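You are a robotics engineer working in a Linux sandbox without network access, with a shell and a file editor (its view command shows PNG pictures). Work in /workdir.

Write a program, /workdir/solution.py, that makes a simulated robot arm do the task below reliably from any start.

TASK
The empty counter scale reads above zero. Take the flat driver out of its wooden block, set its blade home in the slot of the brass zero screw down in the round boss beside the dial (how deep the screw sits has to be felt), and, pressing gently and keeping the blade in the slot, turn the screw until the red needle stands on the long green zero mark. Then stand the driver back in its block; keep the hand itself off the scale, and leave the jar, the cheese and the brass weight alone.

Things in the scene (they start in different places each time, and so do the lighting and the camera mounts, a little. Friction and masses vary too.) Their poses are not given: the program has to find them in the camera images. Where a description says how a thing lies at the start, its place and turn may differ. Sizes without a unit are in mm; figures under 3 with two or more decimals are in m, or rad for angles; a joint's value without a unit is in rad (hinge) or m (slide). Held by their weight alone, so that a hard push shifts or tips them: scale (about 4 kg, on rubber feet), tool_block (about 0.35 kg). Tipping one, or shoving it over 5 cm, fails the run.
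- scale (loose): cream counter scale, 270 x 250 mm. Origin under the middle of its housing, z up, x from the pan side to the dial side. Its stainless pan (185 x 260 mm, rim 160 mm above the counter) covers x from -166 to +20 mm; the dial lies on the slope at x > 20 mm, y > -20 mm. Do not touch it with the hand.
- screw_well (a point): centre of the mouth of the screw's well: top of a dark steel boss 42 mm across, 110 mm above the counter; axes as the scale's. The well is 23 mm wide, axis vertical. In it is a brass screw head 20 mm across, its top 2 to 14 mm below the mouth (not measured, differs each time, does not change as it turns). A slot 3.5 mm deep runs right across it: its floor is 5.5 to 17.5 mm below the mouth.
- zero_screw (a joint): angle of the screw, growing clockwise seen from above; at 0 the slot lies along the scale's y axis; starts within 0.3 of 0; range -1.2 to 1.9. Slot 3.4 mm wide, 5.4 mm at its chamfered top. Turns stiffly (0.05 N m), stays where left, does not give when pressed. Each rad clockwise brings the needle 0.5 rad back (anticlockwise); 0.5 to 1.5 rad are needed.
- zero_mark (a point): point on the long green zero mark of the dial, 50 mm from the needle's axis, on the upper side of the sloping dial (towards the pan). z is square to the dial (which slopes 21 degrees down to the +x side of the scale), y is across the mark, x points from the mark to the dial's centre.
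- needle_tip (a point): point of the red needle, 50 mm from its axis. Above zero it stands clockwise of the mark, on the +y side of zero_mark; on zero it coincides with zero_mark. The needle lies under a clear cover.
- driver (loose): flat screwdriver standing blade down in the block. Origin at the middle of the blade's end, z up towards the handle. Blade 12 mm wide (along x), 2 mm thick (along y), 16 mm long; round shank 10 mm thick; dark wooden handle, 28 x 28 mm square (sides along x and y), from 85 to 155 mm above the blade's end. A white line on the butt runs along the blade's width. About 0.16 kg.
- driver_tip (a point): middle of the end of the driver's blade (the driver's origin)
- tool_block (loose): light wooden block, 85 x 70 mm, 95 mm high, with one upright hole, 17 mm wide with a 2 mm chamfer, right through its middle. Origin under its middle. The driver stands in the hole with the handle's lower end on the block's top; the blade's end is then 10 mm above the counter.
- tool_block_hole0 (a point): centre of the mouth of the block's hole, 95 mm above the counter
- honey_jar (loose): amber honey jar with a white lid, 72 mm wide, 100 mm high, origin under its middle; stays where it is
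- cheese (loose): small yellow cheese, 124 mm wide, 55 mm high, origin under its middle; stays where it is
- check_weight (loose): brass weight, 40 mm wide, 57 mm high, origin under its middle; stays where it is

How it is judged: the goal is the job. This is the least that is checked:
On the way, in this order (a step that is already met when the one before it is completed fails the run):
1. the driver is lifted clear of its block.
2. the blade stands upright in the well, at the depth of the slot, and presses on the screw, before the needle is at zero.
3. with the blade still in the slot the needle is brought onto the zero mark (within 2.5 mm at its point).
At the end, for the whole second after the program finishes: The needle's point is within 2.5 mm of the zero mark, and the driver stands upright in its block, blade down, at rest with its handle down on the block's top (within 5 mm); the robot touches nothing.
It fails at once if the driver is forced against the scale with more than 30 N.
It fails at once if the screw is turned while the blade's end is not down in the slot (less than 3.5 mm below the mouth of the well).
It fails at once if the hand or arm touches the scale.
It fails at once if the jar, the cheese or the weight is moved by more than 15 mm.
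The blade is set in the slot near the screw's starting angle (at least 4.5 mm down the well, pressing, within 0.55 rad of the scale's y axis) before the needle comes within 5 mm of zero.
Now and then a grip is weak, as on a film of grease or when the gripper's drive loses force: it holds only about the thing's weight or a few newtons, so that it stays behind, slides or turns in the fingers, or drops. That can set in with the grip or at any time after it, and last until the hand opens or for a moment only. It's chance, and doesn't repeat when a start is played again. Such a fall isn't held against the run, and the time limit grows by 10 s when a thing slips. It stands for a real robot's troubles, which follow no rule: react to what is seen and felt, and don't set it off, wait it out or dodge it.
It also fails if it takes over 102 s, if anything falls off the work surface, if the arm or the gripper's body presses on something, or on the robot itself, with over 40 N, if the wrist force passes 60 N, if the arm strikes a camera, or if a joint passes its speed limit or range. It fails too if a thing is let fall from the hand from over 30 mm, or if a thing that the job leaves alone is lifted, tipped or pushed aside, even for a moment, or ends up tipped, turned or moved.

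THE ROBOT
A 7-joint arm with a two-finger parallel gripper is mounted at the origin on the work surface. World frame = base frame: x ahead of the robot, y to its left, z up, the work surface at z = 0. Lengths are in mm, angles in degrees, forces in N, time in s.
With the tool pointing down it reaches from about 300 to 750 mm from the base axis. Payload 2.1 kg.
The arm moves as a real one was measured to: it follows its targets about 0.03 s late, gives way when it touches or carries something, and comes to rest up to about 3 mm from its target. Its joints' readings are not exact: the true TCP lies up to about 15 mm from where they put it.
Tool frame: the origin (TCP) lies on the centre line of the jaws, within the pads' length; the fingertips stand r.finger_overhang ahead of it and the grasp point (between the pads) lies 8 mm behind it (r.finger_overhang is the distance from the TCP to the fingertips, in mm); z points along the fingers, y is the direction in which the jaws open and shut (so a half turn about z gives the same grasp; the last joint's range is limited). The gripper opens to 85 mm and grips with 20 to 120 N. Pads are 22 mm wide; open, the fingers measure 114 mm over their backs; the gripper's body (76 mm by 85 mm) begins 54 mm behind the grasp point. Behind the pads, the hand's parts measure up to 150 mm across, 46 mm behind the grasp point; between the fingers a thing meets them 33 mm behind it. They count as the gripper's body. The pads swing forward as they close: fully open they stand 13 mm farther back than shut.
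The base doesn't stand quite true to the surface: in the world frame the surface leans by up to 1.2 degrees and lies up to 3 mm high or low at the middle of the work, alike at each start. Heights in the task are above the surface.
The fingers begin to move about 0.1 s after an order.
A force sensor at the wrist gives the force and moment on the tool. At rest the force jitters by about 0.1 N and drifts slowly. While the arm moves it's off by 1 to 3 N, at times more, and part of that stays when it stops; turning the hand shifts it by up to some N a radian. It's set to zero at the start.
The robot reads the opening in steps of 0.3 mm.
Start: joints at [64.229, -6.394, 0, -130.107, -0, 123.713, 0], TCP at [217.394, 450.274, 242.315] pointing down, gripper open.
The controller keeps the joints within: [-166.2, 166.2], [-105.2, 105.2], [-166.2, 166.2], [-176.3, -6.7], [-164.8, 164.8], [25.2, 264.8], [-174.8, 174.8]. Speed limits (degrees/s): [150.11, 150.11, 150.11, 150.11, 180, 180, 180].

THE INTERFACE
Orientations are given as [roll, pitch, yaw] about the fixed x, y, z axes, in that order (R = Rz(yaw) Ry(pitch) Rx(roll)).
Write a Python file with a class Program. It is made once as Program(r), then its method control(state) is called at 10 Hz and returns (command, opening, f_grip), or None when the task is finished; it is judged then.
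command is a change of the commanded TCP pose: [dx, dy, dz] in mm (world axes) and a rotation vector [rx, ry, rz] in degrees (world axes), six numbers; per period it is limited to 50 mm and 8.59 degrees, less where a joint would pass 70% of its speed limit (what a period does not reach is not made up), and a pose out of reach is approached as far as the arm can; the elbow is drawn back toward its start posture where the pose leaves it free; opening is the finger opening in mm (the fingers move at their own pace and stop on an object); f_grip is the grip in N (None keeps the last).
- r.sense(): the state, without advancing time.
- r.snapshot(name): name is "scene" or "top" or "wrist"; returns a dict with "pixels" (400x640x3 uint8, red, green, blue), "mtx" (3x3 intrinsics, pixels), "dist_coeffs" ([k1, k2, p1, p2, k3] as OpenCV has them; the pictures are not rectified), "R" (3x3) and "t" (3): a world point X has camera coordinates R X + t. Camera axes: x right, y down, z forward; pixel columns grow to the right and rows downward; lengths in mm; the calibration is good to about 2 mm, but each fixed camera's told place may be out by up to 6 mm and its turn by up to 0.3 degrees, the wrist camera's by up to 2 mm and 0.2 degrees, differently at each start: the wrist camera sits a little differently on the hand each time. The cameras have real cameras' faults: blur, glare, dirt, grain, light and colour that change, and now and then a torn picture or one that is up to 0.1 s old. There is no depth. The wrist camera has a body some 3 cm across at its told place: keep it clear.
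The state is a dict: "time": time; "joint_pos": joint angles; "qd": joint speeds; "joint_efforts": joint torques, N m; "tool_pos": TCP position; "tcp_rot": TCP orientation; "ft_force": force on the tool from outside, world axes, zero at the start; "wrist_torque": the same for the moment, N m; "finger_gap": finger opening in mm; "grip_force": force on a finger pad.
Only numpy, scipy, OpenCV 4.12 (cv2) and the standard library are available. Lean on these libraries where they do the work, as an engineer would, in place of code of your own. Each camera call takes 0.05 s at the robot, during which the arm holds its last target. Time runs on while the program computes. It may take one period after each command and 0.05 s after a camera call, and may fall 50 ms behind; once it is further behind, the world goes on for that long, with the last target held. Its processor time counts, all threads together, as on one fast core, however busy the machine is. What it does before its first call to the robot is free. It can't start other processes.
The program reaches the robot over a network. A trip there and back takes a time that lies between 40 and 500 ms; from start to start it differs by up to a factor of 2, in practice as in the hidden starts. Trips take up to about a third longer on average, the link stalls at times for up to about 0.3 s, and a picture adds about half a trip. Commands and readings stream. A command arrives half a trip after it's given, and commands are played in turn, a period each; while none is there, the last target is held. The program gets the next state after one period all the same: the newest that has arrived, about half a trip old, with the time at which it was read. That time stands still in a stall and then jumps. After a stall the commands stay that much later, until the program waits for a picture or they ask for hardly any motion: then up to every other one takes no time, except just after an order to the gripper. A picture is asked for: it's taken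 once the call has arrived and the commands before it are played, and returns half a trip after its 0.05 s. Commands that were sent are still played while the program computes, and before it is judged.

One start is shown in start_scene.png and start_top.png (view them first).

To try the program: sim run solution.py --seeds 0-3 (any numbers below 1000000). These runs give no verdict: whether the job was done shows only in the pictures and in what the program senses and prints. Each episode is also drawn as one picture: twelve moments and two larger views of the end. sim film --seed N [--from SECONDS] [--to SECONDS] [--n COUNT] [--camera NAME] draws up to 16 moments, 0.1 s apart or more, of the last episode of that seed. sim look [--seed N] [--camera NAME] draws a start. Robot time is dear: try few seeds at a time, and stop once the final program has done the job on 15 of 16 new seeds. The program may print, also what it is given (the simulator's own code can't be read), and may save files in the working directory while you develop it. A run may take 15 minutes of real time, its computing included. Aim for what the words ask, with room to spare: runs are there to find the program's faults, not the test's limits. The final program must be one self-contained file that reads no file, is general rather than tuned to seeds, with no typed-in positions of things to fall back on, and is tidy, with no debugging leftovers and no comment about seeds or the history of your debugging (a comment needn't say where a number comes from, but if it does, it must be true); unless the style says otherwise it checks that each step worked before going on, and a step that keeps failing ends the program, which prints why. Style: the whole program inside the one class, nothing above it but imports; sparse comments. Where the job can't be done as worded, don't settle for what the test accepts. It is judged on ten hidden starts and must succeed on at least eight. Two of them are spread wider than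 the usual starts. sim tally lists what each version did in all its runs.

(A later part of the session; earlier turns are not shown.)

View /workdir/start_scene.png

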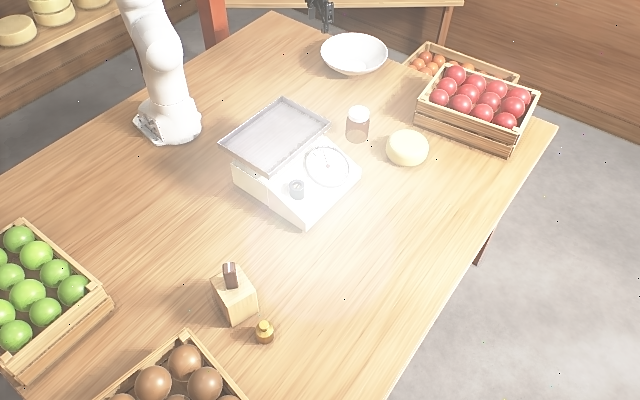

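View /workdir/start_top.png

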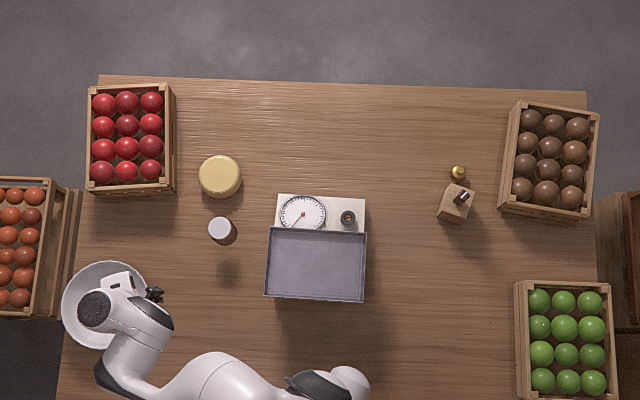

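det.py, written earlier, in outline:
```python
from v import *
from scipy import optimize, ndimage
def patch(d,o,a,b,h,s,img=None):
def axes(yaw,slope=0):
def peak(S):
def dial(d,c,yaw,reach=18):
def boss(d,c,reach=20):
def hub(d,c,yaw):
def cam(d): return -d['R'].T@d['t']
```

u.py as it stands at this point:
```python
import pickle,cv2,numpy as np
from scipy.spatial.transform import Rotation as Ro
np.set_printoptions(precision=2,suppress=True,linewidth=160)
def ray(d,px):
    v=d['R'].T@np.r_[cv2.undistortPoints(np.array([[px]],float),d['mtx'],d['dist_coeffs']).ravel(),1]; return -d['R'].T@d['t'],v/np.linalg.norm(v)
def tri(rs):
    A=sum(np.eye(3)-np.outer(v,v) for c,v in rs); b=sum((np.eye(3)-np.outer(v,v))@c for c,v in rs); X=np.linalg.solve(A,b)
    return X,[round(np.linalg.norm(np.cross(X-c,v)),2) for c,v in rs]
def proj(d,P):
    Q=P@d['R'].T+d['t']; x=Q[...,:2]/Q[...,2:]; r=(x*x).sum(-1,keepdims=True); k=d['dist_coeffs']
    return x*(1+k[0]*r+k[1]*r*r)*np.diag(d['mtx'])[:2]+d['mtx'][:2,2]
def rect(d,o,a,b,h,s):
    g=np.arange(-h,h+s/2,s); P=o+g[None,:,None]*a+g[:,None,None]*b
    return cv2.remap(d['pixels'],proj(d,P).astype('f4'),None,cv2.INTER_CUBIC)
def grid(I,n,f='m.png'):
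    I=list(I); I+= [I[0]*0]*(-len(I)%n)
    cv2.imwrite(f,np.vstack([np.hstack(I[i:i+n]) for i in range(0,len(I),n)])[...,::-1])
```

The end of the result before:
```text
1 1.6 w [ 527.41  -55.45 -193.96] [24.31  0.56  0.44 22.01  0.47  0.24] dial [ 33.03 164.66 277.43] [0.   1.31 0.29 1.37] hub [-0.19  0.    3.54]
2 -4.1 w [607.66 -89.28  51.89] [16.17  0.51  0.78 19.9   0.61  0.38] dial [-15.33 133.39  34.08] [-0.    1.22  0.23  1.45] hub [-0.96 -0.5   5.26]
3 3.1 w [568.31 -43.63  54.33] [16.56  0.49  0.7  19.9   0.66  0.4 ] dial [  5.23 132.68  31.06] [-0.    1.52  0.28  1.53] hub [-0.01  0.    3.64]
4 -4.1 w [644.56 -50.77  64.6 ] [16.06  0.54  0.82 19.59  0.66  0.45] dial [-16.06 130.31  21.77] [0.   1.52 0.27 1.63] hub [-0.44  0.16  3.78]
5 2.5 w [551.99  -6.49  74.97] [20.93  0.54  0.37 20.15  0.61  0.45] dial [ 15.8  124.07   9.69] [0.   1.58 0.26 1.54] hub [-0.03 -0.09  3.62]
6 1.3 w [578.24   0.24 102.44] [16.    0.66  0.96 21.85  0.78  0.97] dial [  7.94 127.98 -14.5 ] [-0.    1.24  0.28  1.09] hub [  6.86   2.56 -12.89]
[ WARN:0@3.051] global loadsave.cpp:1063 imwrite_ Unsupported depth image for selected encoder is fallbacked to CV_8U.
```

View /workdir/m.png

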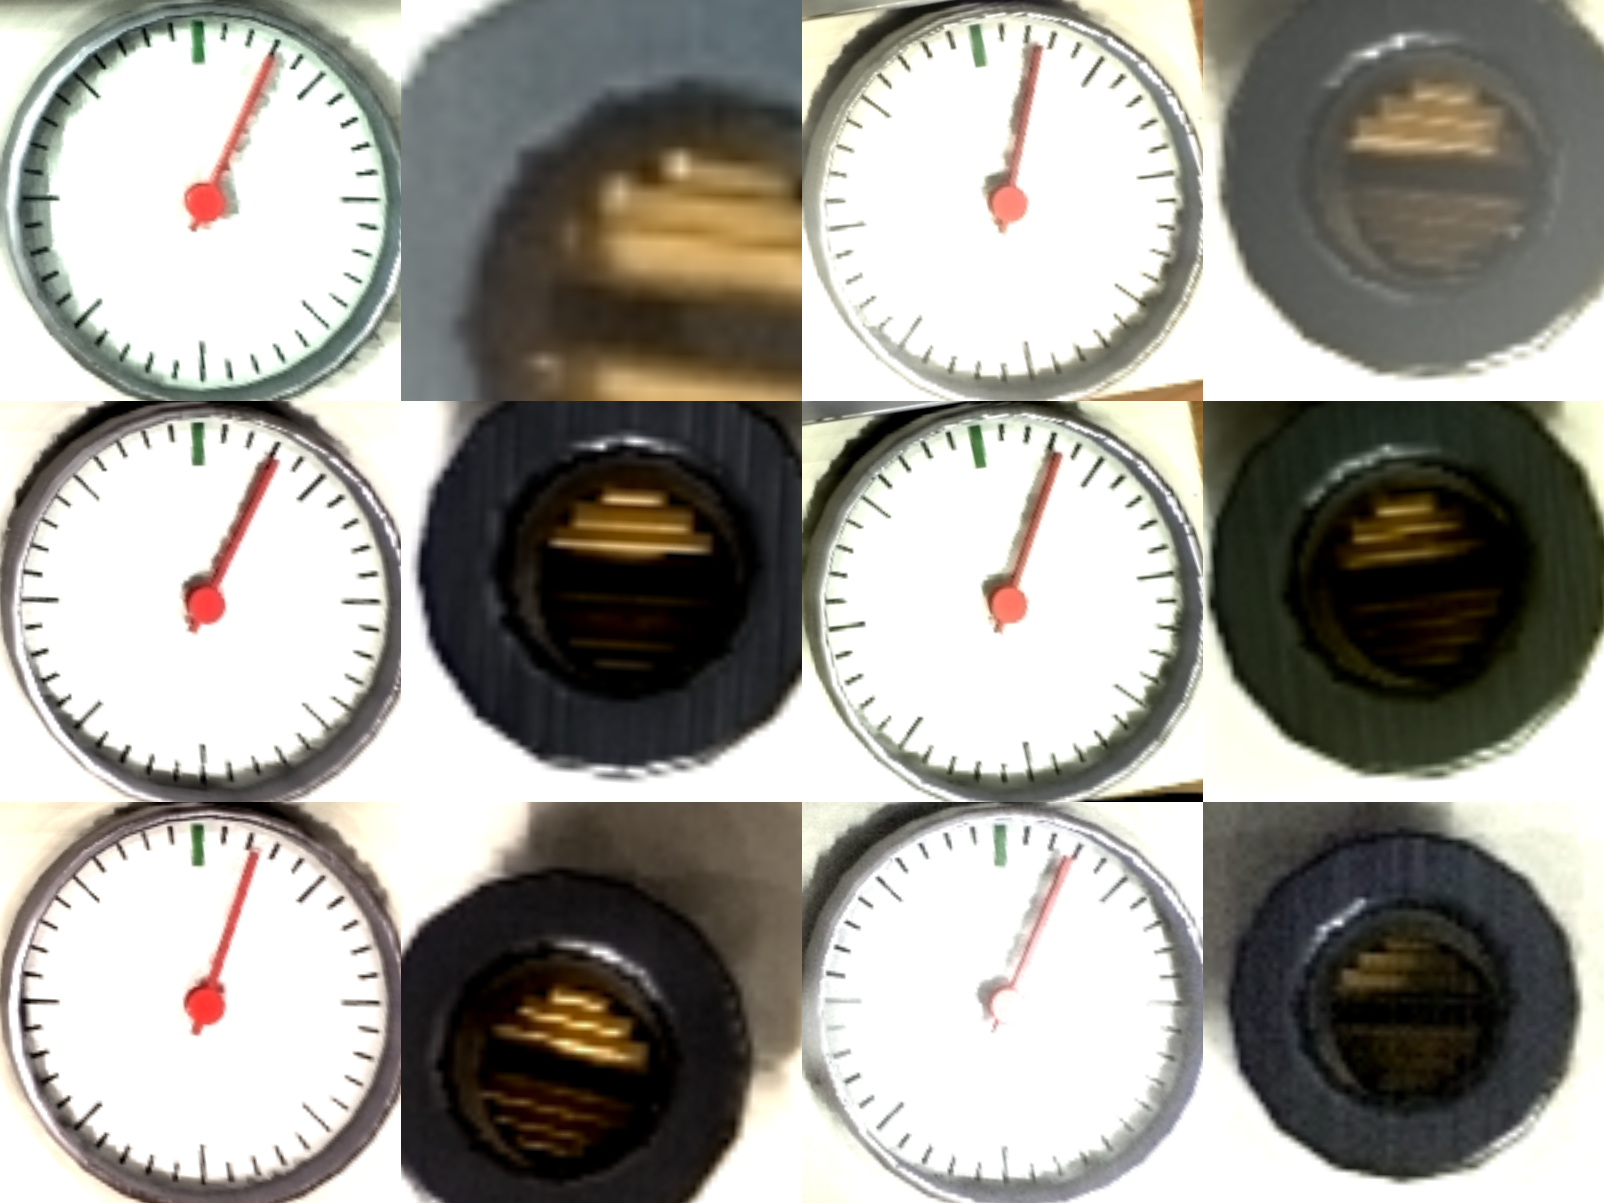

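```bash
cd /workdir; cat > det2.py <<'E'
from det import *
import time
def onz(d,p,z): c=cam(d); return c+(p-c)*(z-c[2])/(p-c)[2]
def slot(d,w,yaw):
    sc=[];A=np.arange(-30,30.1,1.5)
    for a in A:
        ex,ey,_=axes(yaw+a); im,g=patch(d,w-[0,0,8],ex,ey,7.5,.3); f=np.sqrt(im[...,0]+2)[:,7:-7]
        sc.append(np.sum(ndimage.gaussian_filter1d(f.mean(1),1.5,order=1)**2))
    return A[np.argmax(sc)],max(sc)/np.median(sc)
def butt(d,c,reach,yaws):
    ex,ey,ez=np.eye(3); s=.5
    im,g=patch(d,c,ex,ey,19+reach,s); f=np.log(im[...,1]+20)
    k=np.arange(-38,39)*s; best=[]
    for a in yaws:
        u=k[:,None]*np.cos(np.radians(a))+k[None,:]*np.sin(np.radians(a)); v=-k[:,None]*np.sin(np.radians(a))+k[None,:]*np.cos(np.radians(a))
        sq=np.hypot(np.maximum(abs(u)-10,0),np.maximum(abs(v)-10,0))-4
        line=np.maximum(abs(u)-11.5,abs(v)-2)
        T=.6*np.clip(sq+.5,0,1)+np.clip(.5-line,0,1)
        best.append(peak(cv2.matchTemplate(f,T.astype('f4'),cv2.TM_CCOEFF_NORMED)))
    best=np.array(best); n=best[:,2].argmax(); i,j,sc=best[n]
    return c+[i*s-reach,j*s-reach,0],yaws[n],sc
if __name__=='__main__':
  I=[]
  for i in range(0,7):
    if i==0:
        D=pickle.load(open('d/p1.pkl','rb'))[0]; K=(8,9); h=np.array([517,-286,165.]); print(slot(D[5],np.array([619.6,-15.8,115.6]),-14))
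    else:
        D=load(i); S=D[0]['S']; yaw=np.degrees(S[3]); w=np.array([S[1],S[2],110]); ex,ey,ez=axes(yaw); K=(4,5); h=np.r_[D[0]['C'][0][:2],165]
        w=boss(D[3],w)[0]
        c0=w+ey*124-ez*23
        for it in range(3):
            A=[dial(D[k],c0,yaw) for k in (2,3)]; c0=tri([rr(D[k],a[0]) for k,a in zip((2,3),A)])[0]; yaw+=A[0][1]
            if it==0: yaw=np.degrees(np.arctan2(*(c0-w)[1::-1]))-90
        B=boss(D[3],onz(D[3],w,c0[2]+23.5),5); w=B[0]
        print(i,B,axes(yaw)@(c0-w),slot(D[3],w,yaw))
    t=time.time()
    B=[butt(D[k],h,30,np.arange(0,180,6)) for k in K]; print(B,time.time()-t)
    for it in range(2):
        h=tri([rr(D[k],b[0]) for k,b in zip(K,B)])[0]
        B=[butt(D[k],h,4,b[1]+np.arange(-5,5.1,.5)) for k,b in zip(K,B)]
    print('   ',h,B)
    I+=[patch(D[k],b[0],*axes(b[1])[:2],25,.15)[0] for k,b in zip(K,B)]
  grid(I,4)
E
python3 det2.py
```

View /workdir/m.png

```text
(np.float64(3.0), np.float32(1.8701549))
[(array([ 508.01, -296.92,  165.  ]), np.int64(108), np.float64(0.4653012454509735)), (array([ 528.33, -290.14,  165.  ]), np.int64(18), np.float64(0.5617281198501587))] 0.08046531677246094
    [ 535.29 -290.81   97.89] [(array([ 534.73, -289.37,   97.89]), np.float64(106.5), np.float64(0.5151897072792053)), (array([ 533.25, -286.81,   97.89]), np.float64(23.0), np.float64(0.25686123967170715))]
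1 (array([543.71, -13.59, 106.98]), np.float64(21.3208655813104), np.float32(0.77997106), np.float64(0.75)) [  7.32 127.82 -23.5 ] (np.float64(-7.5), np.float32(1.7858807))
[(array([ 523.85, -300.42,  165.  ]), np.int64(60), np.float64(0.4317290484905243)), (array([ 542.04, -307.33,  165.  ]), np.int64(24), np.float64(0.6268149018287659))] 0.07608842849731445
    [ 574.21 -303.92    5.47] [(array([ 570.57, -299.92,    5.47]), np.float64(64.0), np.float64(0.30888983607292175)), (array([ 578.21, -306.7 ,    5.47]), np.float64(22.0), np.float64(0.12823569774627686))]
2 (array([607.99, -82.88, 109.98]), np.float64(21.072362065106482), np.float32(0.76407737), np.float64(0.6875)) [  6.83 127.63 -23.5 ] (np.float64(-12.0), np.float32(2.175568))
[(array([ 537.74, -271.56,  165.  ]), np.int64(150), np.float64(0.6111910939216614)), (array([ 538.31, -272.02,  165.  ]), np.int64(150), np.float64(0.7746521234512329))] 0.076873779296875
    [ 538.43 -271.78  163.64] [(array([ 538.46, -271.61,  163.64]), np.float64(148.5), np.float64(0.6148826479911804)), (array([ 538.45, -271.9 ,  163.64]), np.float64(149.0), np.float64(0.7814648151397705))]
3 (array([565.81, -38.87, 108.9 ]), np.float64(21.165998274690036), np.float32(0.7970862), np.float64(0.8028169014084507)) [  7.47 127.79 -23.5 ] (np.float64(-3.0), np.float32(2.279223))
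[(array([ 591.79, -399.92,  165.  ]), np.int64(6), np.float64(0.535816490650177)), (array([ 592.63, -399.66,  165.  ]), np.int64(6), np.float64(0.6546645760536194))] 0.04687237739562988
    [ 592.84 -399.59  163.42] [(array([ 592.82, -399.73,  163.42]), np.float64(7.5), np.float64(0.5458241701126099)), (array([ 592.9 , -399.48,  163.42]), np.float64(7.0), np.float64(0.6654707789421082))]
4 (array([642.6 , -46.93, 110.19]), np.float64(21.074278481772488), np.float32(0.78947), np.float64(0.6571428571428571)) [  7.18 127.74 -23.5 ] (np.float64(-1.5), np.float32(2.804422))
[(array([ 497.59, -370.83,  165.  ]), np.int64(96), np.float64(0.46633291244506836)), (array([ 519.08, -368.37,  165.  ]), np.int64(162), np.float64(0.6092429757118225))] 0.044893503189086914
    [ 564.15 -356.53    1.92] [(array([ 565.68, -360.53,    1.92]), np.float64(91.5), np.float64(0.393818199634552)), (array([ 568.15, -352.88,    1.92]), np.float64(166.5), np.float64(0.18883782625198364))]
5 (array([560.21, -11.04, 108.16]), np.float64(21.013308886352515), np.float32(0.82202667), np.float64(0.8615384615384616)) [  7.18 127.82 -23.5 ] (np.float64(-13.5), np.float32(2.6540701))
[(array([434.28, 292.96, 165.  ]), np.int64(168), np.float64(0.6332857012748718)), (array([434.39, 292.33, 165.  ]), np.int64(168), np.float64(0.7804897427558899))] 0.045545101165771484
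    [434.87 292.83 163.41] [(array([434.88, 293.16, 163.41]), np.float64(170.0), np.float64(0.6372637748718262)), (array([434.83, 292.5 , 163.41]), np.float64(169.5), np.float64(0.7910246253013611))]
6 (array([578.92,   0.55, 111.43]), np.float64(21.05849760192575), np.float32(0.81223255), np.float64(0.9682539682539683)) [  7.28 127.65 -23.5 ] (np.float64(-1.5), np.float32(1.9804404))
[(array([481.07, 320.  , 165.  ]), np.int64(114), np.float64(0.48943841457366943)), (array([499.27, 327.35, 165.  ]), np.int64(6), np.float64(0.7400006651878357))] 0.04673409461975098
    [507.29 332.37 100.8 ] [(array([504.28, 328.37, 100.8 ]), np.float64(107.5), np.float64(0.4565993547439575)), (array([507.67, 336.37, 100.8 ]), np.float64(7.5), np.float64(0.3603801429271698))]
[ WARN:0@3.964] global loadsave.cpp:1063 imwrite_ Unsupported depth image for selected encoder is fallbacked to CV_8U.
```

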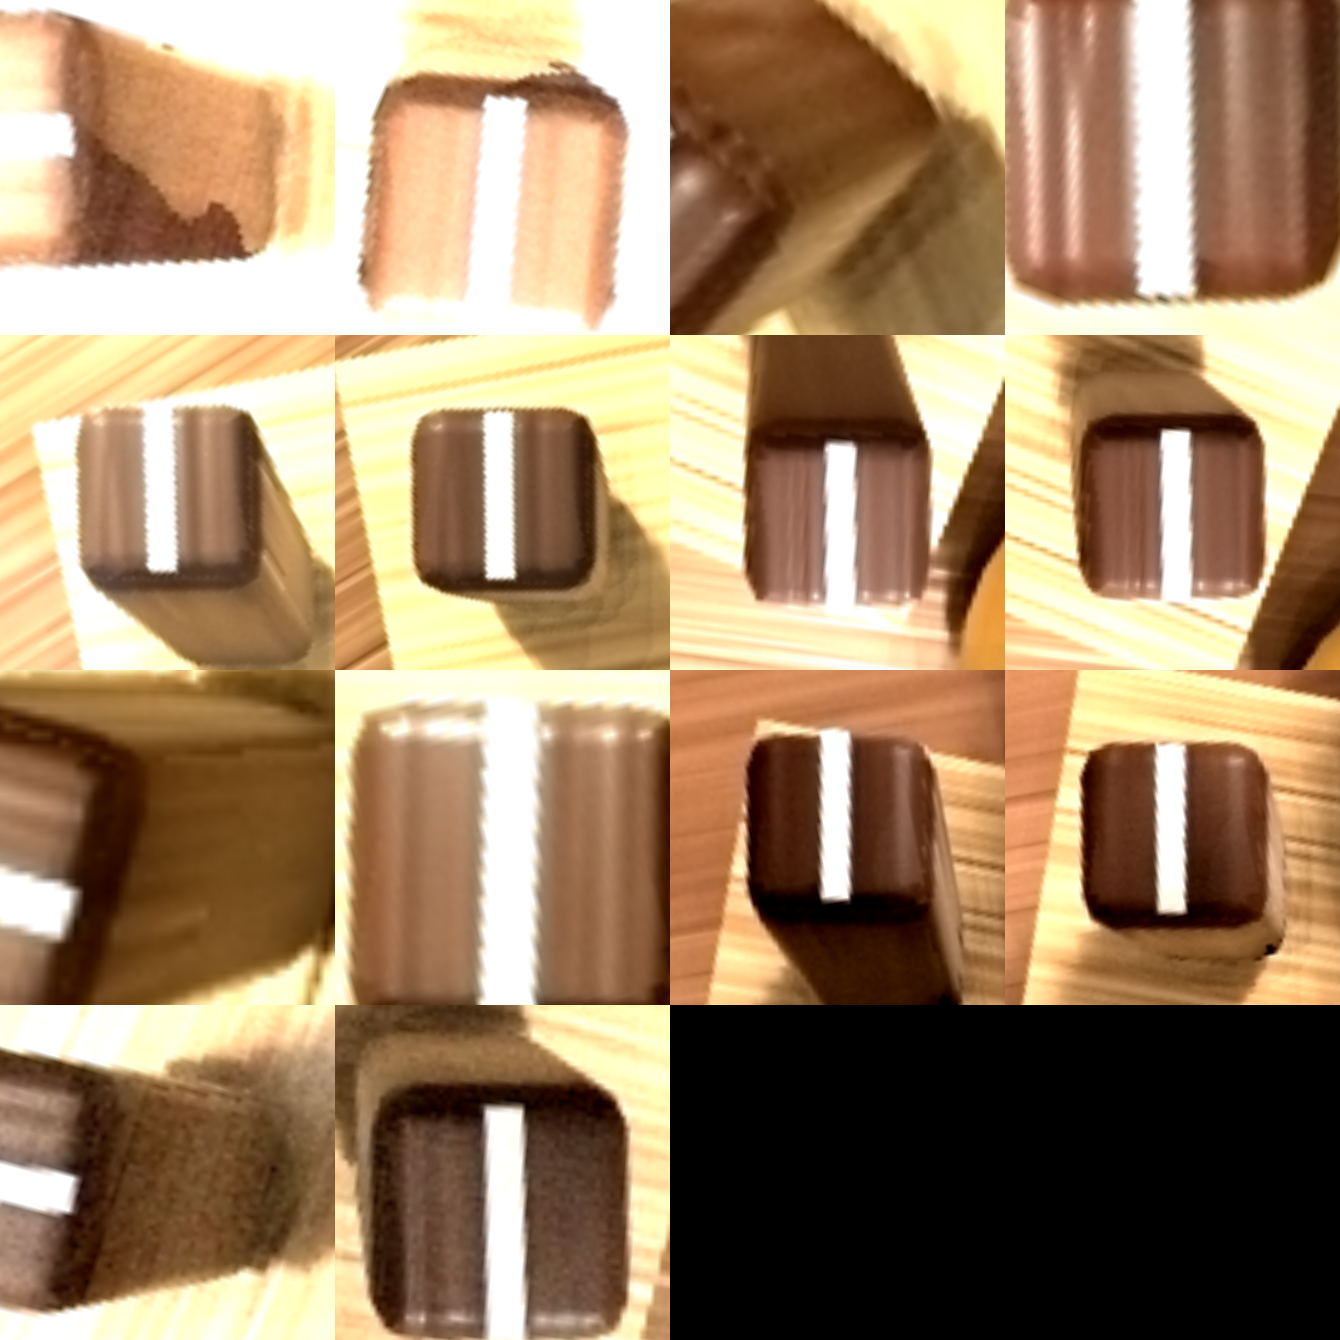

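```bash
cd /workdir; cat > solution.py <<'E'
import cv2
import numpy as np
from scipy import ndimage, optimize
from scipy.spatial.transform import Rotation


class Program:
    """Zeroes the counter scale. Units: mm, degrees, N. Steps are generators of arm commands."""

    UP = np.array([0.0, 0.0, 1.0])
    WELL_ON_SCALE = np.array([78.0, -72.0])
    DIAL_FROM_WELL = np.array([7.2, 127.7, -23.5])
    DIAL_SLOPE = 21.0
    NEEDLE_HEIGHT = 2.5
    DRIVER_LENGTH = 155.0
    GRASP_DEPTH = 29.0
    GRIP = 90.0

    class Failure(Exception):
        pass

    def __init__(self, r):
        self.r = r
        self.steps = self.job()
        self.opening = 85.0
        self.pos = None

    def control(self, state):
        self.state = state
        if self.pos is None:
            self.pos = np.array(state["tool_pos"], float)
            self.yaw, self.pitch = float(state["tcp_rot"][2]), 0.0
            self.rot = Rotation.from_euler("xyz", state["tcp_rot"], degrees=True)
        try:
            return next(self.steps), self.opening, self.GRIP
        except StopIteration:
            print("Done: the needle is on zero and the driver is back in its block.")
        except self.Failure as why:
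            print("Stopped:", why)
        return None

    # Geometry

    @staticmethod
    def axes(yaw, slope=0.0):
        return Rotation.from_euler("ZY", [yaw, slope], degrees=True).as_matrix().T

    @staticmethod
    def hand(yaw, pitch=0.0):
        return Rotation.from_euler("xyz", [180, pitch, yaw], degrees=True)

    @staticmethod
    def wrap(angle, period):
        return (angle + period / 2) % period - period / 2

    @staticmethod
    def bearing(v):
        return np.degrees(np.arctan2(v[1], v[0]))

    @staticmethod
    def project(shot, points):
        q = points @ shot["R"].T + shot["t"]
        x = q[..., :2] / q[..., 2:]
        r2 = np.minimum((x * x).sum(-1, keepdims=True), 2.5)
        k, m = shot["dist_coeffs"], shot["mtx"]
        return x * (1 + k[0] * r2 + k[1] * r2 ** 2 + k[4] * r2 ** 3) * np.diag(m)[:2] + m[:2, 2]

    def sample(self, shot, points, image=None):
        image = shot["image"] if image is None else image
        return cv2.remap(image, self.project(shot, points).astype("f4"), None,
                         cv2.INTER_LINEAR, borderMode=cv2.BORDER_REPLICATE)

    @staticmethod
    def mesh(half, step):
        k = np.arange(-round(half / step), round(half / step) + 1) * step
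        return np.meshgrid(k, k, indexing="ij")

    def patch(self, shot, origin, axes, half, step):
        u, v = self.mesh(half, step)
        return self.sample(shot, origin + u[..., None] * axes[0] + v[..., None] * axes[1])

    @staticmethod
    def peak(score):
        """Sub-cell maximum of a square map, in cells from its middle, and its value."""
        inner = score[1:-1, 1:-1]
        i, j = np.add(np.unravel_index(inner.argmax(), inner.shape), 1)
        shift = [np.clip((a - c) / (2 * (a - 2 * b + c) - 1e-12), -1, 1)
                 for a, b, c in (score[i - 1:i + 2, j], score[i, j - 1:j + 2])]
        return np.array([i, j]) + shift - (np.array(score.shape) - 1) / 2, score[i, j]

    @staticmethod
    def at_height(shot, point, z):
        ray = point - shot["eye"]
        return shot["eye"] + ray * (z - shot["eye"][2]) / ray[2]

    @staticmethod
    def triangulate(shots, points):
        rays = [(p - s["eye"]) / np.linalg.norm(p - s["eye"]) for s, p in zip(shots, points)]
        a = np.vstack([np.eye(3) - np.outer(v, v) for v in rays])
        b = np.concatenate([s["eye"] - v * (v @ s["eye"]) for s, v in zip(shots, rays)])
        point = np.linalg.lstsq(a, b, rcond=None)[0]
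        return point, np.linalg.norm(a @ point - b)

    # Vision

    def snap(self, camera="wrist"):
        shot = dict(self.r.snapshot(camera))
        self.state = self.r.sense()
        shot["image"] = shot["pixels"].astype("f4")
        shot["eye"] = -shot["R"].T @ shot["t"]
        shot["tcp"] = np.array(self.state["tool_pos"])
        shot["hand"] = Rotation.from_euler("xyz", self.state["tcp_rot"], degrees=True)
        return shot

    def find_layout(self, shots):
        """Rough well position, scale yaw and ranked handle positions from the fixed cameras."""
        step = 4.0
        gx, gy = np.meshgrid(np.arange(100, 900, step), np.arange(-640, 640, step), indexing="ij")

        def layer(shot, image, z):
            return self.sample(shot, np.dstack([gx, gy, np.full_like(gx, z)]), image)

        def contrast(image, inside, outside):
            return cv2.filter2D(image, -1, (inside / inside.sum() - outside / outside.sum()).astype("f4"))

        def on_scale(dx, dy, yaw):
            return np.moveaxis(np.dstack([dx, dy]) @ self.axes(yaw)[:2, :2].T + self.WELL_ON_SCALE, 2, 0)

        pan, face, boss, columns = 0, 0, 0, []
        disc = cv2.getStructuringElement(cv2.MORPH_ELLIPSE, (23, 23))
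        for shot in shots:
            image = cv2.GaussianBlur(cv2.medianBlur(shot["pixels"], 3).astype("f4"), (0, 0), 0.7)
            red, blue = image[..., 0], image[..., 2]
            dark = np.minimum(cv2.morphologyEx(np.log(red + 10), cv2.MORPH_BLACKHAT, disc), 1)
            warm = (red - blue) / (red + blue + 10)
            grey = np.clip(1 - warm / max(np.median(layer(shot, warm, 0)), 0.02), 0, 1)
            pan, face = pan + layer(shot, grey, 158), face + layer(shot, grey, 85)
            boss = boss + layer(shot, dark, 103)
            columns.append(np.mean([layer(shot, dark, z) for z in (110, 125, 140, 155)], 0))

        u, v = self.mesh(280, step)
        r = np.hypot(u, v)
        boss = contrast(boss, r < 18, (r > 26) & (r < 38))
        fits = []
        for yaw in np.arange(-60.0, 61.0, 4.0):
            x, y = on_scale(u, v, yaw)
            in_pan = (abs(x + 73) < 93) & (abs(y) < 130)
            round_pan = (abs(x + 73) < 118) & (abs(y) < 155) & (x < 0) & ~in_pan
            score = boss + contrast(pan, in_pan, round_pan) + 0.5 * contrast(
                face, (abs(x - 85) < 50) & (abs(y) < 125), (abs(x - 160) < 15) & (abs(y) < 125))
            fits.append((score.max(), gx.flat[score.argmax()], gy.flat[score.argmax()], yaw))
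        _, wx, wy, yaw = max(fits)

        r = np.hypot(*self.mesh(64, step))
        ring = ((r > 32) & (r < 64)).astype("f4")
        score = np.prod([0.03 + np.maximum(cv2.GaussianBlur(c, (0, 0), 1.2)
                                           - 1.5 * cv2.filter2D(c, -1, ring / ring.sum()), 0)
                         for c in columns], 0)
        x, y = on_scale(gx - wx, gy - wy, yaw)
        score[((abs(x + 15) < 165) & (abs(y) < 145)) | (abs(np.hypot(gx, gy) - 540) > 250)] = 0
        handles = []
        for _ in range(4):
            handles.append(np.array([gx.flat[score.argmax()], gy.flat[score.argmax()], 165.0]))
            score[np.hypot(gx - handles[-1][0], gy - handles[-1][1]) < 60] = 0
        return np.array([wx, wy, 110.0]), yaw, handles

    def find_dial(self, shot, guess, yaw, reach):
        """Centre of the ring of 40 ticks, its turn from yaw (modulo one tick) and its strength."""
        axes, step = self.axes(yaw, self.DIAL_SLOPE), 0.5
        grey = self.patch(shot, guess, axes, 58 + reach, step).min(2)
        ticks = np.sqrt(cv2.morphologyEx(grey, cv2.MORPH_BLACKHAT, np.ones((7, 7))))
        u, v = self.mesh(58, step)
        band = np.exp(-((np.hypot(u, v) - 53) / 3) ** 4)
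        wave = band * np.exp(40j * np.arctan2(v, u)) / band.sum()
        real, imag = (cv2.matchTemplate(ticks, k.astype("f4"), cv2.TM_CCORR) for k in (wave.real, wave.imag))
        cell, strength = self.peak(np.hypot(real, imag))
        at = (cell + reach / step)[:, None]
        phase = np.angle(ndimage.map_coordinates(real + 1j * imag, at, order=1)[0], deg=True)
        return guess + step * cell @ axes[:2], phase / 40, strength

    def find_boss(self, shot, guess, reach, hidden=None):
        """Centre and radius of the boss's top, and the share of its outline that fits."""
        grey = self.patch(shot, guess, np.eye(3), 28 + reach, 1.0).mean(2)
        template = (np.hypot(*self.mesh(28, 1.0)) > 21).astype("f4")
        centre = guess + np.r_[self.peak(cv2.matchTemplate(grey, template, cv2.TM_CCOEFF_NORMED))[0], 0]
        return self.fit_boss(shot, centre, hidden)

    def fit_boss(self, shot, centre, hidden=None):
        angles, radii = np.radians(np.arange(0, 360, 3)), np.arange(16, 26, 0.2)
        spokes = np.c_[np.cos(angles), np.sin(angles), 0 * angles]
        # The boss's dark wall hides the outline on the side that faces the camera.
        spokes = spokes[spokes @ (centre - shot["eye"]) > -0.04 * (shot["eye"] - centre)[2]]
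        if hidden is not None:
            spokes = spokes[spokes @ hidden < 0.9]
        profiles = self.sample(shot, centre + spokes[:, None] * radii[:, None]).mean(2)
        slope = ndimage.gaussian_filter1d(profiles, 2.5, order=1)
        edge = spokes[:, :2] * radii[slope.argmax(1), None]
        fit = optimize.least_squares(lambda p: np.linalg.norm(edge - p[:2], axis=1) - p[2],
                                     [0, 0, 21], loss="cauchy", f_scale=0.4)
        return centre + np.r_[fit.x[:2], 0], fit.x[2], np.mean(abs(fit.fun) < 0.7)

    def find_slot(self, shots, well, yaw):
        """The yaw whose y axis lies along the slot."""
        yaws, scores = yaw + np.arange(-24, 24.1, 1.0), 0
        for shot in shots:
            rows = np.array([np.sqrt(self.patch(shot, well - 8 * self.UP, self.axes(a), 7.5, 0.3)[:, 7:-7, 0] + 2)
                             .mean(1) for a in yaws])
            energy = (ndimage.gaussian_filter1d(rows, 1.5, order=1) ** 2).sum(1)
            scores = scores + energy / energy.mean()
        return yaws[ndimage.gaussian_filter1d(scores, 1.5, mode="nearest").argmax()]

    def find_butt(self, shot, guess, reach, yaws):
        """Centre of the handle's butt, direction of its white line and the match's quality."""
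        step = 0.5
        image = self.patch(shot, guess, np.eye(3), 19 + reach, step)
        green, blue = np.log(image[..., 1] + 30), image[8:-8, 8:-8, 2].copy()
        x, y = self.mesh(19, step)
        fits = []
        for yaw in yaws:
            u, v = np.abs(np.tensordot(self.axes(yaw)[:2, :2], [x, y], 1))
            line = np.clip(0.5 - np.maximum(u - 12.5, v - 2.2), 0, 1).astype("f4")
            outside = np.clip(np.hypot(np.maximum(u - 10, 0), np.maximum(v - 10, 0)) - 3.5, 0, 1).astype("f4")
            core = ((u < 14) & (v < 10)).astype("f4")[8:-8, 8:-8]
            score = np.nan_to_num(cv2.matchTemplate(blue, line[8:-8, 8:-8], cv2.TM_CCOEFF_NORMED, mask=core),
                                  posinf=0, neginf=0)
            score = 0.7 * score + 0.3 * cv2.matchTemplate(green, line + 0.6 * outside, cv2.TM_CCOEFF_NORMED)
            fits.append((*self.peak(score), yaw))
        cell, quality, yaw = max(fits, key=lambda f: f[1])
        return guess + np.r_[step * cell, 0], yaw, quality

    # Motion

    def step_to(self, pos, yaw, pitch):
        rot = self.hand(yaw, pitch)
        command = np.r_[pos - self.pos, (rot * self.rot.inv()).as_rotvec(degrees=True)]
        self.pos, self.yaw, self.pitch, self.rot = np.array(pos, float), yaw, pitch, rot
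        return command

    def wait(self, periods):
        for _ in range(periods):
            yield np.zeros(6)

    def move(self, pos, yaw=None, speed=350.0):
        start = np.r_[self.pos, self.yaw, self.pitch]
        span = np.r_[pos, self.yaw if yaw is None else yaw, 0.0] - start
        length = np.linalg.norm(span[:3])
        seconds = max(1.5 * length / speed, np.sqrt(length / 150), np.linalg.norm(span[3:]) / 50, 0.2)
        for s in np.linspace(0, 1, int(np.ceil(seconds * 10)) + 1)[1:]:
            at = start + span * s * s * (3 - 2 * s)
            yield self.step_to(at[:3], at[3], at[4])

    def look(self):
        """A wrist picture taken at rest."""
        yield from self.wait(3)
        return self.snap()

    def travel(self, pos, yaw, height):
        if self.pos[2] < height - 10:
            yield from self.move(np.r_[self.pos[:2], height])
        yield from self.move(np.r_[pos[:2], max(height, pos[2])], yaw)
        if pos[2] < height:
            yield from self.move(pos)

    # The job

    def survey_scale(self, well, yaw):
        ey = self.axes(yaw)[1]
        shots = []
        for offset in (90, 35):
            yield from self.travel(well + offset * ey + 100 * self.UP, yaw + 90, 210)
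            shots.append((yield from self.look()))
        for reach in (22, 5, 3):
            bosses = [self.find_boss(s, well, reach) for s in shots]
            well, miss = self.triangulate(shots, [b[0] for b in bosses])
            dials = [self.find_dial(s, well + self.DIAL_FROM_WELL @ self.axes(yaw), yaw, reach) for s in shots]
            yaw = self.bearing(dials[0][0] - well) - self.bearing(self.DIAL_FROM_WELL)
        self.well, self.scale_yaw = well, yaw
        self.slot_yaw = self.find_slot(shots, well, yaw)
        print(well, miss, bosses, dials, yaw, self.slot_yaw)

    def locate_handle(self, guess):
        yaw = 90 * np.sign(guess[1])
        yield from self.travel(guess + 45 * self.axes(yaw)[0] + 55 * self.UP, yaw, 220)
        shot = yield from self.look()
        butt, line, quality = self.find_butt(shot, guess, 30, np.arange(0, 180, 8.0))
        print(butt, line, quality)
        yaw = self.bearing(butt) + self.wrap(line + 90 - self.bearing(butt), 180)
        shots = []
        for offset in (60, 0):
            yield from self.move(butt + offset * self.axes(yaw)[0] + 38 * self.UP, yaw)
            shots.append((yield from self.look()))
        for reach, turns in ((12, np.arange(-8, 9, 2.0)), (3, np.arange(-3, 3.1, 0.5))):
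            fits = [self.find_butt(s, butt, reach, line + turns) for s in shots]
            butt, miss = self.triangulate(shots, [f[0] for f in fits])
            line = np.mean([f[1] for f in fits])
        print(butt, miss, fits)
        return butt, yaw + self.wrap(line + 90 - yaw, 180)

    def job(self):
        well, yaw, handles = self.find_layout([self.snap("top"), self.snap("scene")])
        yield from self.survey_scale(well, yaw)
        butt, yaw = yield from self.locate_handle(handles[0])
        self.opening = 48
        yield from self.move(butt + 20 * self.UP, yaw)
        yield from self.move(butt - self.GRASP_DEPTH * self.UP, yaw, 120)
        yield from self.look()
        self.opening = 0
        yield from self.wait(8)
        yield from self.look()
        yield from self.move(self.pos + 120 * self.UP, yaw, 150)
        yield from self.look()
        ex = self.axes(self.slot_yaw)[0]
        yield from self.travel(self.well + 17 * ex + 140 * self.UP, self.slot_yaw, 320)
        yield from self.look()
        f0 = self.state["ft_force"][2]
        for _ in range(60):
            yield self.step_to(self.pos - 0.5 * self.UP, self.yaw, 0)
            if self.state["ft_force"][2] - f0 > 4:
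                break
        yield from self.look()
        yield from self.wait(5)
        yield from self.move(self.pos + 10 * self.UP)
        yield from self.look()
E
cat > wrap.txt <<'E'


import pickle as _pk
_P = Program
class Program(_P):
    def __init__(s, r):
        np.set_printoptions(precision=2, suppress=True, linewidth=200, legacy='1.25')
        s._D=[]; s._L=[]; s._h=None
        super().__init__(r)
    def snap(s, camera="wrist"):
        d=super().snap(camera)
        if s._h is None: s._h=int(abs(d['t'].sum())*1000)
        e={k:v for k,v in d.items() if k!='image'}; e['name']=camera; e['st']=s.state; s._D.append(e)
        return d
    def control(s, st):
        try: c=super().control(st)
        except Exception:
            import traceback; print(traceback.format_exc()); c=None
        s._L.append((st,s.pos.copy(),s.yaw))
        if c is None or (st['time']>99 and len(s._L)%10==0):
            A={k:v for k,v in s.__dict__.items() if isinstance(v,(float,np.ndarray))}
            _pk.dump((s._D,s._L,A),open(f'/workdir/d/r_{s._h}.pkl','wb')); print('LOG',s._h)
        return c
E
cat > go.sh <<'E'
#!/bin/bash
cd /workdir; cat solution.py wrap.txt > dev.py
sim run dev.py --seeds $1 > last.txt; grep -v -e 'drawn, picture' last.txt | cut -c1-420
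python3 - <<'P'
import re,os
s=None
for l in open('last.txt'):
    m=re.match(r'seed (\d+):',l)
    if m: s=m[1]
    m=re.search(r'LOG (\d+)',l)
    if m and os.path.exists(f'd/r_{m[1]}.pkl'): os.rename(f'd/r_{m[1]}.pkl',f'd/run{s}.pkl')
P
E
chmod +x go.sh; ./go.sh 0-2
cat > w.py <<'E'
from u import *
from solution import Program
def load(i):
    D,L,A=pickle.load(open(f'd/run{i}.pkl','rb'))
    for d in D: d['image']=d['pixels'].astype('f4')
    P=Program(None); P.__dict__.update(A)
    return D,L,P
def log(L,a,b):
    for st,p,y in L:
        if a<=st['time']<=b: print(f"{st['time']:.2f}",p,f'{y:.1f}',st['tool_pos']-p,st['ft_force'],st['wrist_torque'],round(st['finger_gap'],1),round(st['grip_force'],1))
E
python3 -c "
from w import *
I=[]
for i in range(3):
  D,L,P=load(i); I+=[cv2.resize(d['pixels'][130:370,250:450],None,fx=2,fy=2,interpolation=cv2.INTER_CUBIC) for d in D[-5:-1]]
grid(I,4)
log(L,D[-3]['st']['time'],100)
"
```

View /workdir/m.png

```text
seed 0: ran (30.47 s, 0.68 s of it while the program computed)
  peaks (forces smoothed over 0.04 s; joint_speed as a share of its limit): {'wrist_N': 7.37, 'joint_speed': 0.37}
  printed:
    [619.6  -15.45 116.58] 0.43158577208798155 [(array([619.89, -15.54, 116.52]), 20.536493857848786, 0.8148148148148148), (array([619.3 , -15.36, 116.52]), 20.054757917089713, 0.9411764705882353)] [(array([654.66, 104.83,  93.14]), 0.16569746, 0.620072), (array([654.69, 104.42,  93.09]), 0.67063075, 0.52529085)] -13.025277577222795 -9.025277577222795
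    [ 529.32 -290.86  165.  ] 16.0 0.39469162
    [ 528.99 -289.88  169.9 ] 0.43437980356550726 [(array([ 528.71, -289.97,  169.78]), 18.0, 0.5264945), (array([ 529.32, -289.85,  169.78]), 16.0, 0.46628386)]
    Done: the needle is on zero and the driver is back in its block.
    LOG 2204596
seed 1: ran (32.68 s, 0.6 s of it while the program computed)
  peaks (forces smoothed over 0.04 s; joint_speed as a share of its limit): {'wrist_N': 6.18, 'joint_speed': 0.37}
  printed:
    [543.46 -13.19 110.71] 0.3263156216849097 [(array([543.69, -13.13, 110.84]), 20.888654641383855, 0.8421052631578947), (array([543.24, -13.26, 110.84]), 20.9540199173767, 1.0)] [(array([520.86, 110.86,  87.25]), 0.39898103, 1.5357554), (array([520.65, 109.58,  87.44]), 0.6142274, 1.6321332)] 13.551680202530349 6.551680202530349
    [ 541.32 -306.49  165.  ] 24.0 0.654114
    [ 540.28 -306.02  170.72] 0.171226229922141 [(array([ 540.2 , -306.08,  170.47]), 23.0, 0.7629574), (array([ 540.46, -306.07,  170.47]), 22.0, 0.40108943)]
    Done: the needle is on zero and the driver is back in its block.
    LOG 2231533
seed 2: ran (31.33 s, 0.63 s of it while the program computed)
  peaks (forces smoothed over 0.04 s; joint_speed as a share of its limit): {'wrist_N': 5.82, 'joint_speed': 0.5}
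  printed:
    [607.98 -82.46 113.9 ] 0.2101874650980659 [(array([608.12, -82.51, 113.83]), 20.716850458353033, 0.7108433734939759), (array([607.83, -82.41, 113.83]), 20.50086645436812, 0.8088235294117647)] [(array([638.81,  39.43,  90.44]), 0.19196078, 1.6489433), (array([638.48,  38.65,  90.5 ]), 0.3967929, 1.5329072)] -10.966558960846442 -23.96655896084644
    [ 537.46 -273.14  165.  ] 152.0 0.75089884
    [ 538.65 -272.1   168.24] 0.14545097424197556 [(array([ 538.75, -272.15,  168.27]), 149.5, 0.8685938), (array([ 538.56, -272.06,  168.27]), 150.5, 0.8016359)]
    Done: the needle is on zero and the driver is back in its block.
    LOG 2170648
3 run
24.61 [623.51 -89.37 252.9 ] -24.0 [ 0.38  0.71 -0.38] [-0.68 -0.55 -1.22] [ 0.03 -0.06 -0.  ] 27.2 88.1
24.75 [623.51 -89.37 252.4 ] -24.0 [0.38 0.68 0.12] [-0.78 -0.6  -1.23] [ 0.02 -0.08  0.  ] 27.2 88.1
24.84 [623.51 -89.37 251.9 ] -24.0 [0.38 0.66 0.62] [-0.79 -0.54 -1.18] [ 0.03 -0.09 -0.  ] 27.2 88.1
24.93 [623.51 -89.37 251.4 ] -24.0 [0.33 0.62 1.07] [-0.64 -0.6  -1.04] [ 0.03 -0.08 -0.  ] 27.2 88.1
25.00 [623.51 -89.37 250.9 ] -24.0 [0.13 0.64 1.3 ] [-0.6  -0.33 -1.16] [ 0.03 -0.08 -0.01] 27.2 88.1
25.06 [623.51 -89.37 250.4 ] -24.0 [-0.1   0.66  1.5 ] [-0.79 -0.48 -1.42] [ 0.03 -0.08 -0.  ] 27.2 88.1
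25.24 [623.51 -89.37 249.9 ] -24.0 [-0.47  0.63  1.36] [-0.51 -0.42 -1.36] [ 0.03 -0.08 -0.  ] 27.2 88.1
25.35 [623.51 -89.37 249.4 ] -24.0 [-0.53  0.62  1.47] [-0.83 -0.49 -1.59] [ 0.04 -0.08 -0.01] 27.2 88.1
25.45 [623.51 -89.37 248.9 ] -24.0 [-0.59  0.6   1.54] [-0.91 -0.39 -1.48] [ 0.03 -0.08 -0.01] 27.2 88.1
25.54 [623.51 -89.37 248.4 ] -24.0 [-0.58  0.57  1.56] [-0.94 -0.51 -1.01] [ 0.03 -0.08 -0.01] 27.2 88.1
25.62 [623.51 -89.37 247.9 ] -24.0 [-0.56  0.54  1.66] [-0.84 -0.41 -1.13] [ 0.04 -0.1  -0.01] 27.2 88.1
25.73 [623.51 -89.37 247.4 ] -24.0 [-0.57  0.5   1.7 ] [-0.91 -0.47 -1.23] [ 0.04 -0.09 -0.01] 27.2 88.1
25.82 [623.51 -89.37 246.9 ] -24.0 [-0.58  0.48  1.7 ] [-0.78 -0.45 -1.09] [ 0.03 -0.08  0.  ] 27.2 88.1
25.93 [623.51 -89.37 246.4 ] -24.0 [-0.58  0.45  1.64] [-0.53 -0.52 -1.17] [ 0.03 -0.08  0.  ] 27.2 88.1
26.04 [623.51 -89.37 245.9 ] -24.0 [-0.58  0.42  1.6 ] [-0.6  -0.37 -1.09] [ 0.04 -0.08 -0.01] 27.2 88.1
26.15 [623.51 -89.37 245.4 ] -24.0 [-0.59  0.39  1.56] [-0.58 -0.57 -1.2 ] [ 0.03 -0.09  0.  ] 27.2 88.1
26.22 [623.51 -89.37 244.9 ] -24.0 [-0.59  0.38  1.73] [-0.71 -0.51 -1.1 ] [ 0.04 -0.09 -0.  ] 27.2 88.1
26.32 [623.51 -89.37 244.4 ] -24.0 [-0.59  0.35  1.69] [-0.99 -0.55 -1.27] [ 0.04 -0.09 -0.02] 27.2 88.1
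26.37 [623.51 -89.37 243.9 ] -24.0 [-0.6   0.34  1.98] [-0.88 -0.57 -1.44] [ 0.03 -0.09 -0.  ] 27.2 88.1
26.55 [623.51 -89.37 243.4 ] -24.0 [-0.6   0.3   1.56] [-0.9  -0.85 -1.43] [ 0.04 -0.09 -0.01] 27.2 88.1
26.64 [623.51 -89.37 242.9 ] -24.0 [-0.6   0.28  1.62] [-0.85 -0.93 -1.38] [ 0.04 -0.09 -0.  ] 27.2 88.1
26.74 [623.51 -89.37 242.4 ] -24.0 [-0.6   0.27  1.78] [-0.89 -0.97 -1.18] [ 0.04 -0.09 -0.01] 27.2 88.1
26.85 [623.51 -89.37 241.9 ] -24.0 [-0.62  0.26  1.81] [-0.9  -0.88 -0.89] [ 0.04 -0.08 -0.01] 27.2 88.1
26.93 [623.51 -89.37 241.4 ] -24.0 [-0.62  0.27  1.88] [-1.07 -0.69 -1.1 ] [ 0.03 -0.08 -0.  ] 27.2 88.1
27.05 [623.51 -89.37 240.9 ] -24.0 [-0.6   0.26  1.69] [-0.83 -0.62 -1.2 ] [ 0.03 -0.09 -0.01] 27.2 88.1
27.14 [623.51 -89.37 240.4 ] -24.0 [-0.59  0.26  1.79] [-0.99 -0.53 -0.68] [ 0.04 -0.04 -0.01] 27.2 88.1
27.25 [623.51 -89.37 239.9 ] -24.0 [-0.54  0.25  2.25] [-0.94 -0.58 -0.08] [ 0.05 -0.04 -0.01] 27.2 88.1
27.33 [623.51 -89.37 239.4 ] -24.0 [-0.53  0.24  2.69] [-1.21 -0.6   0.6 ] [ 0.06  0.03 -0.  ] 27.2 88.2
27.45 [623.51 -89.37 238.9 ] -24.0 [-0.53  0.23  3.12] [-1.33 -0.57  1.55] [ 0.05  0.1  -0.01] 27.2 88.2
27.54 [623.51 -89.37 238.4 ] -24.0 [-0.52  0.23  3.56] [-1.45 -0.57  2.4 ] [ 0.07  0.16 -0.  ] 27.2 88.3
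27.63 [623.51 -89.37 238.4 ] -24.0 [-0.52  0.22  3.51] [-1.6  -0.62  3.05] [ 0.06  0.21 -0.  ] 27.2 88.4
27.70 [623.51 -89.37 238.4 ] -24.0 [-0.51  0.22  3.48] [-1.65 -0.58  3.71] [ 0.08  0.24 -0.01] 27.2 88.4
27.84 [623.51 -89.37 238.4 ] -24.0 [-0.51  0.21  3.4 ] [-1.9  -0.43  4.83] [ 0.08  0.33 -0.  ] 27.2 88.5
27.94 [623.51 -89.37 238.4 ] -24.0 [-0.5   0.2   3.35] [-2.01 -0.42  5.74] [ 0.1   0.4  -0.01] 27.2 88.6
28.49 [623.51 -89.37 238.4 ] -24.0 [-0.5   0.2   3.34] [-2.06 -0.38  5.85] [ 0.1   0.41 -0.01] 27.2 88.7
28.62 [623.51 -89.37 238.4 ] -24.0 [-0.5   0.2   3.35] [-1.91 -0.42  5.88] [ 0.1   0.41 -0.01] 27.2 88.7
28.72 [623.51 -89.37 238.4 ] -24.0 [-0.5   0.2   3.34] [-1.9  -0.49  5.84] [ 0.11  0.4  -0.01] 27.2 88.7
28.82 [623.51 -89.37 238.4 ] -24.0 [-0.5   0.2   3.34] [-1.95 -0.42  5.85] [ 0.09  0.42 -0.  ] 27.2 88.7
28.91 [623.51 -89.37 240.99] -24.0 [-0.5   0.2   0.75] [-1.96 -0.37  5.98] [ 0.1   0.41 -0.01] 27.2 88.7
29.02 [623.51 -89.37 245.81] -24.0 [-0.5   0.2  -4.06] [-2.02 -0.38  5.87] [ 0.1   0.41 -0.01] 27.2 88.7
29.11 [623.51 -89.37 248.4 ] -24.0 [-0.5   0.2  -6.66] [-1.95 -0.39  5.97] [ 0.09  0.43 -0.01] 27.2 88.7
29.20 [623.51 -89.37 248.4 ] -24.0 [-0.5   0.2  -6.66] [-1.95 -0.41  5.99] [ 0.1   0.41 -0.01] 27.2 88.7
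29.32 [623.51 -89.37 248.4 ] -24.0 [-0.22  0.19 -6.3 ] [-1.24 -0.44  0.37] [0.05 0.09 0.  ] 27.2 88.7
29.42 [623.51 -89.37 248.4 ] -24.0 [ 0.46  0.14 -5.02] [-0.68 -0.55 -1.59] [ 0.03 -0.08 -0.01] 27.2 88.5
29.52 [623.51 -89.37 248.4 ] -24.0 [ 0.73  0.08 -1.87] [-0.61 -0.31 -0.93] [ 0.03 -0.1  -0.01] 27.2 88.5
```

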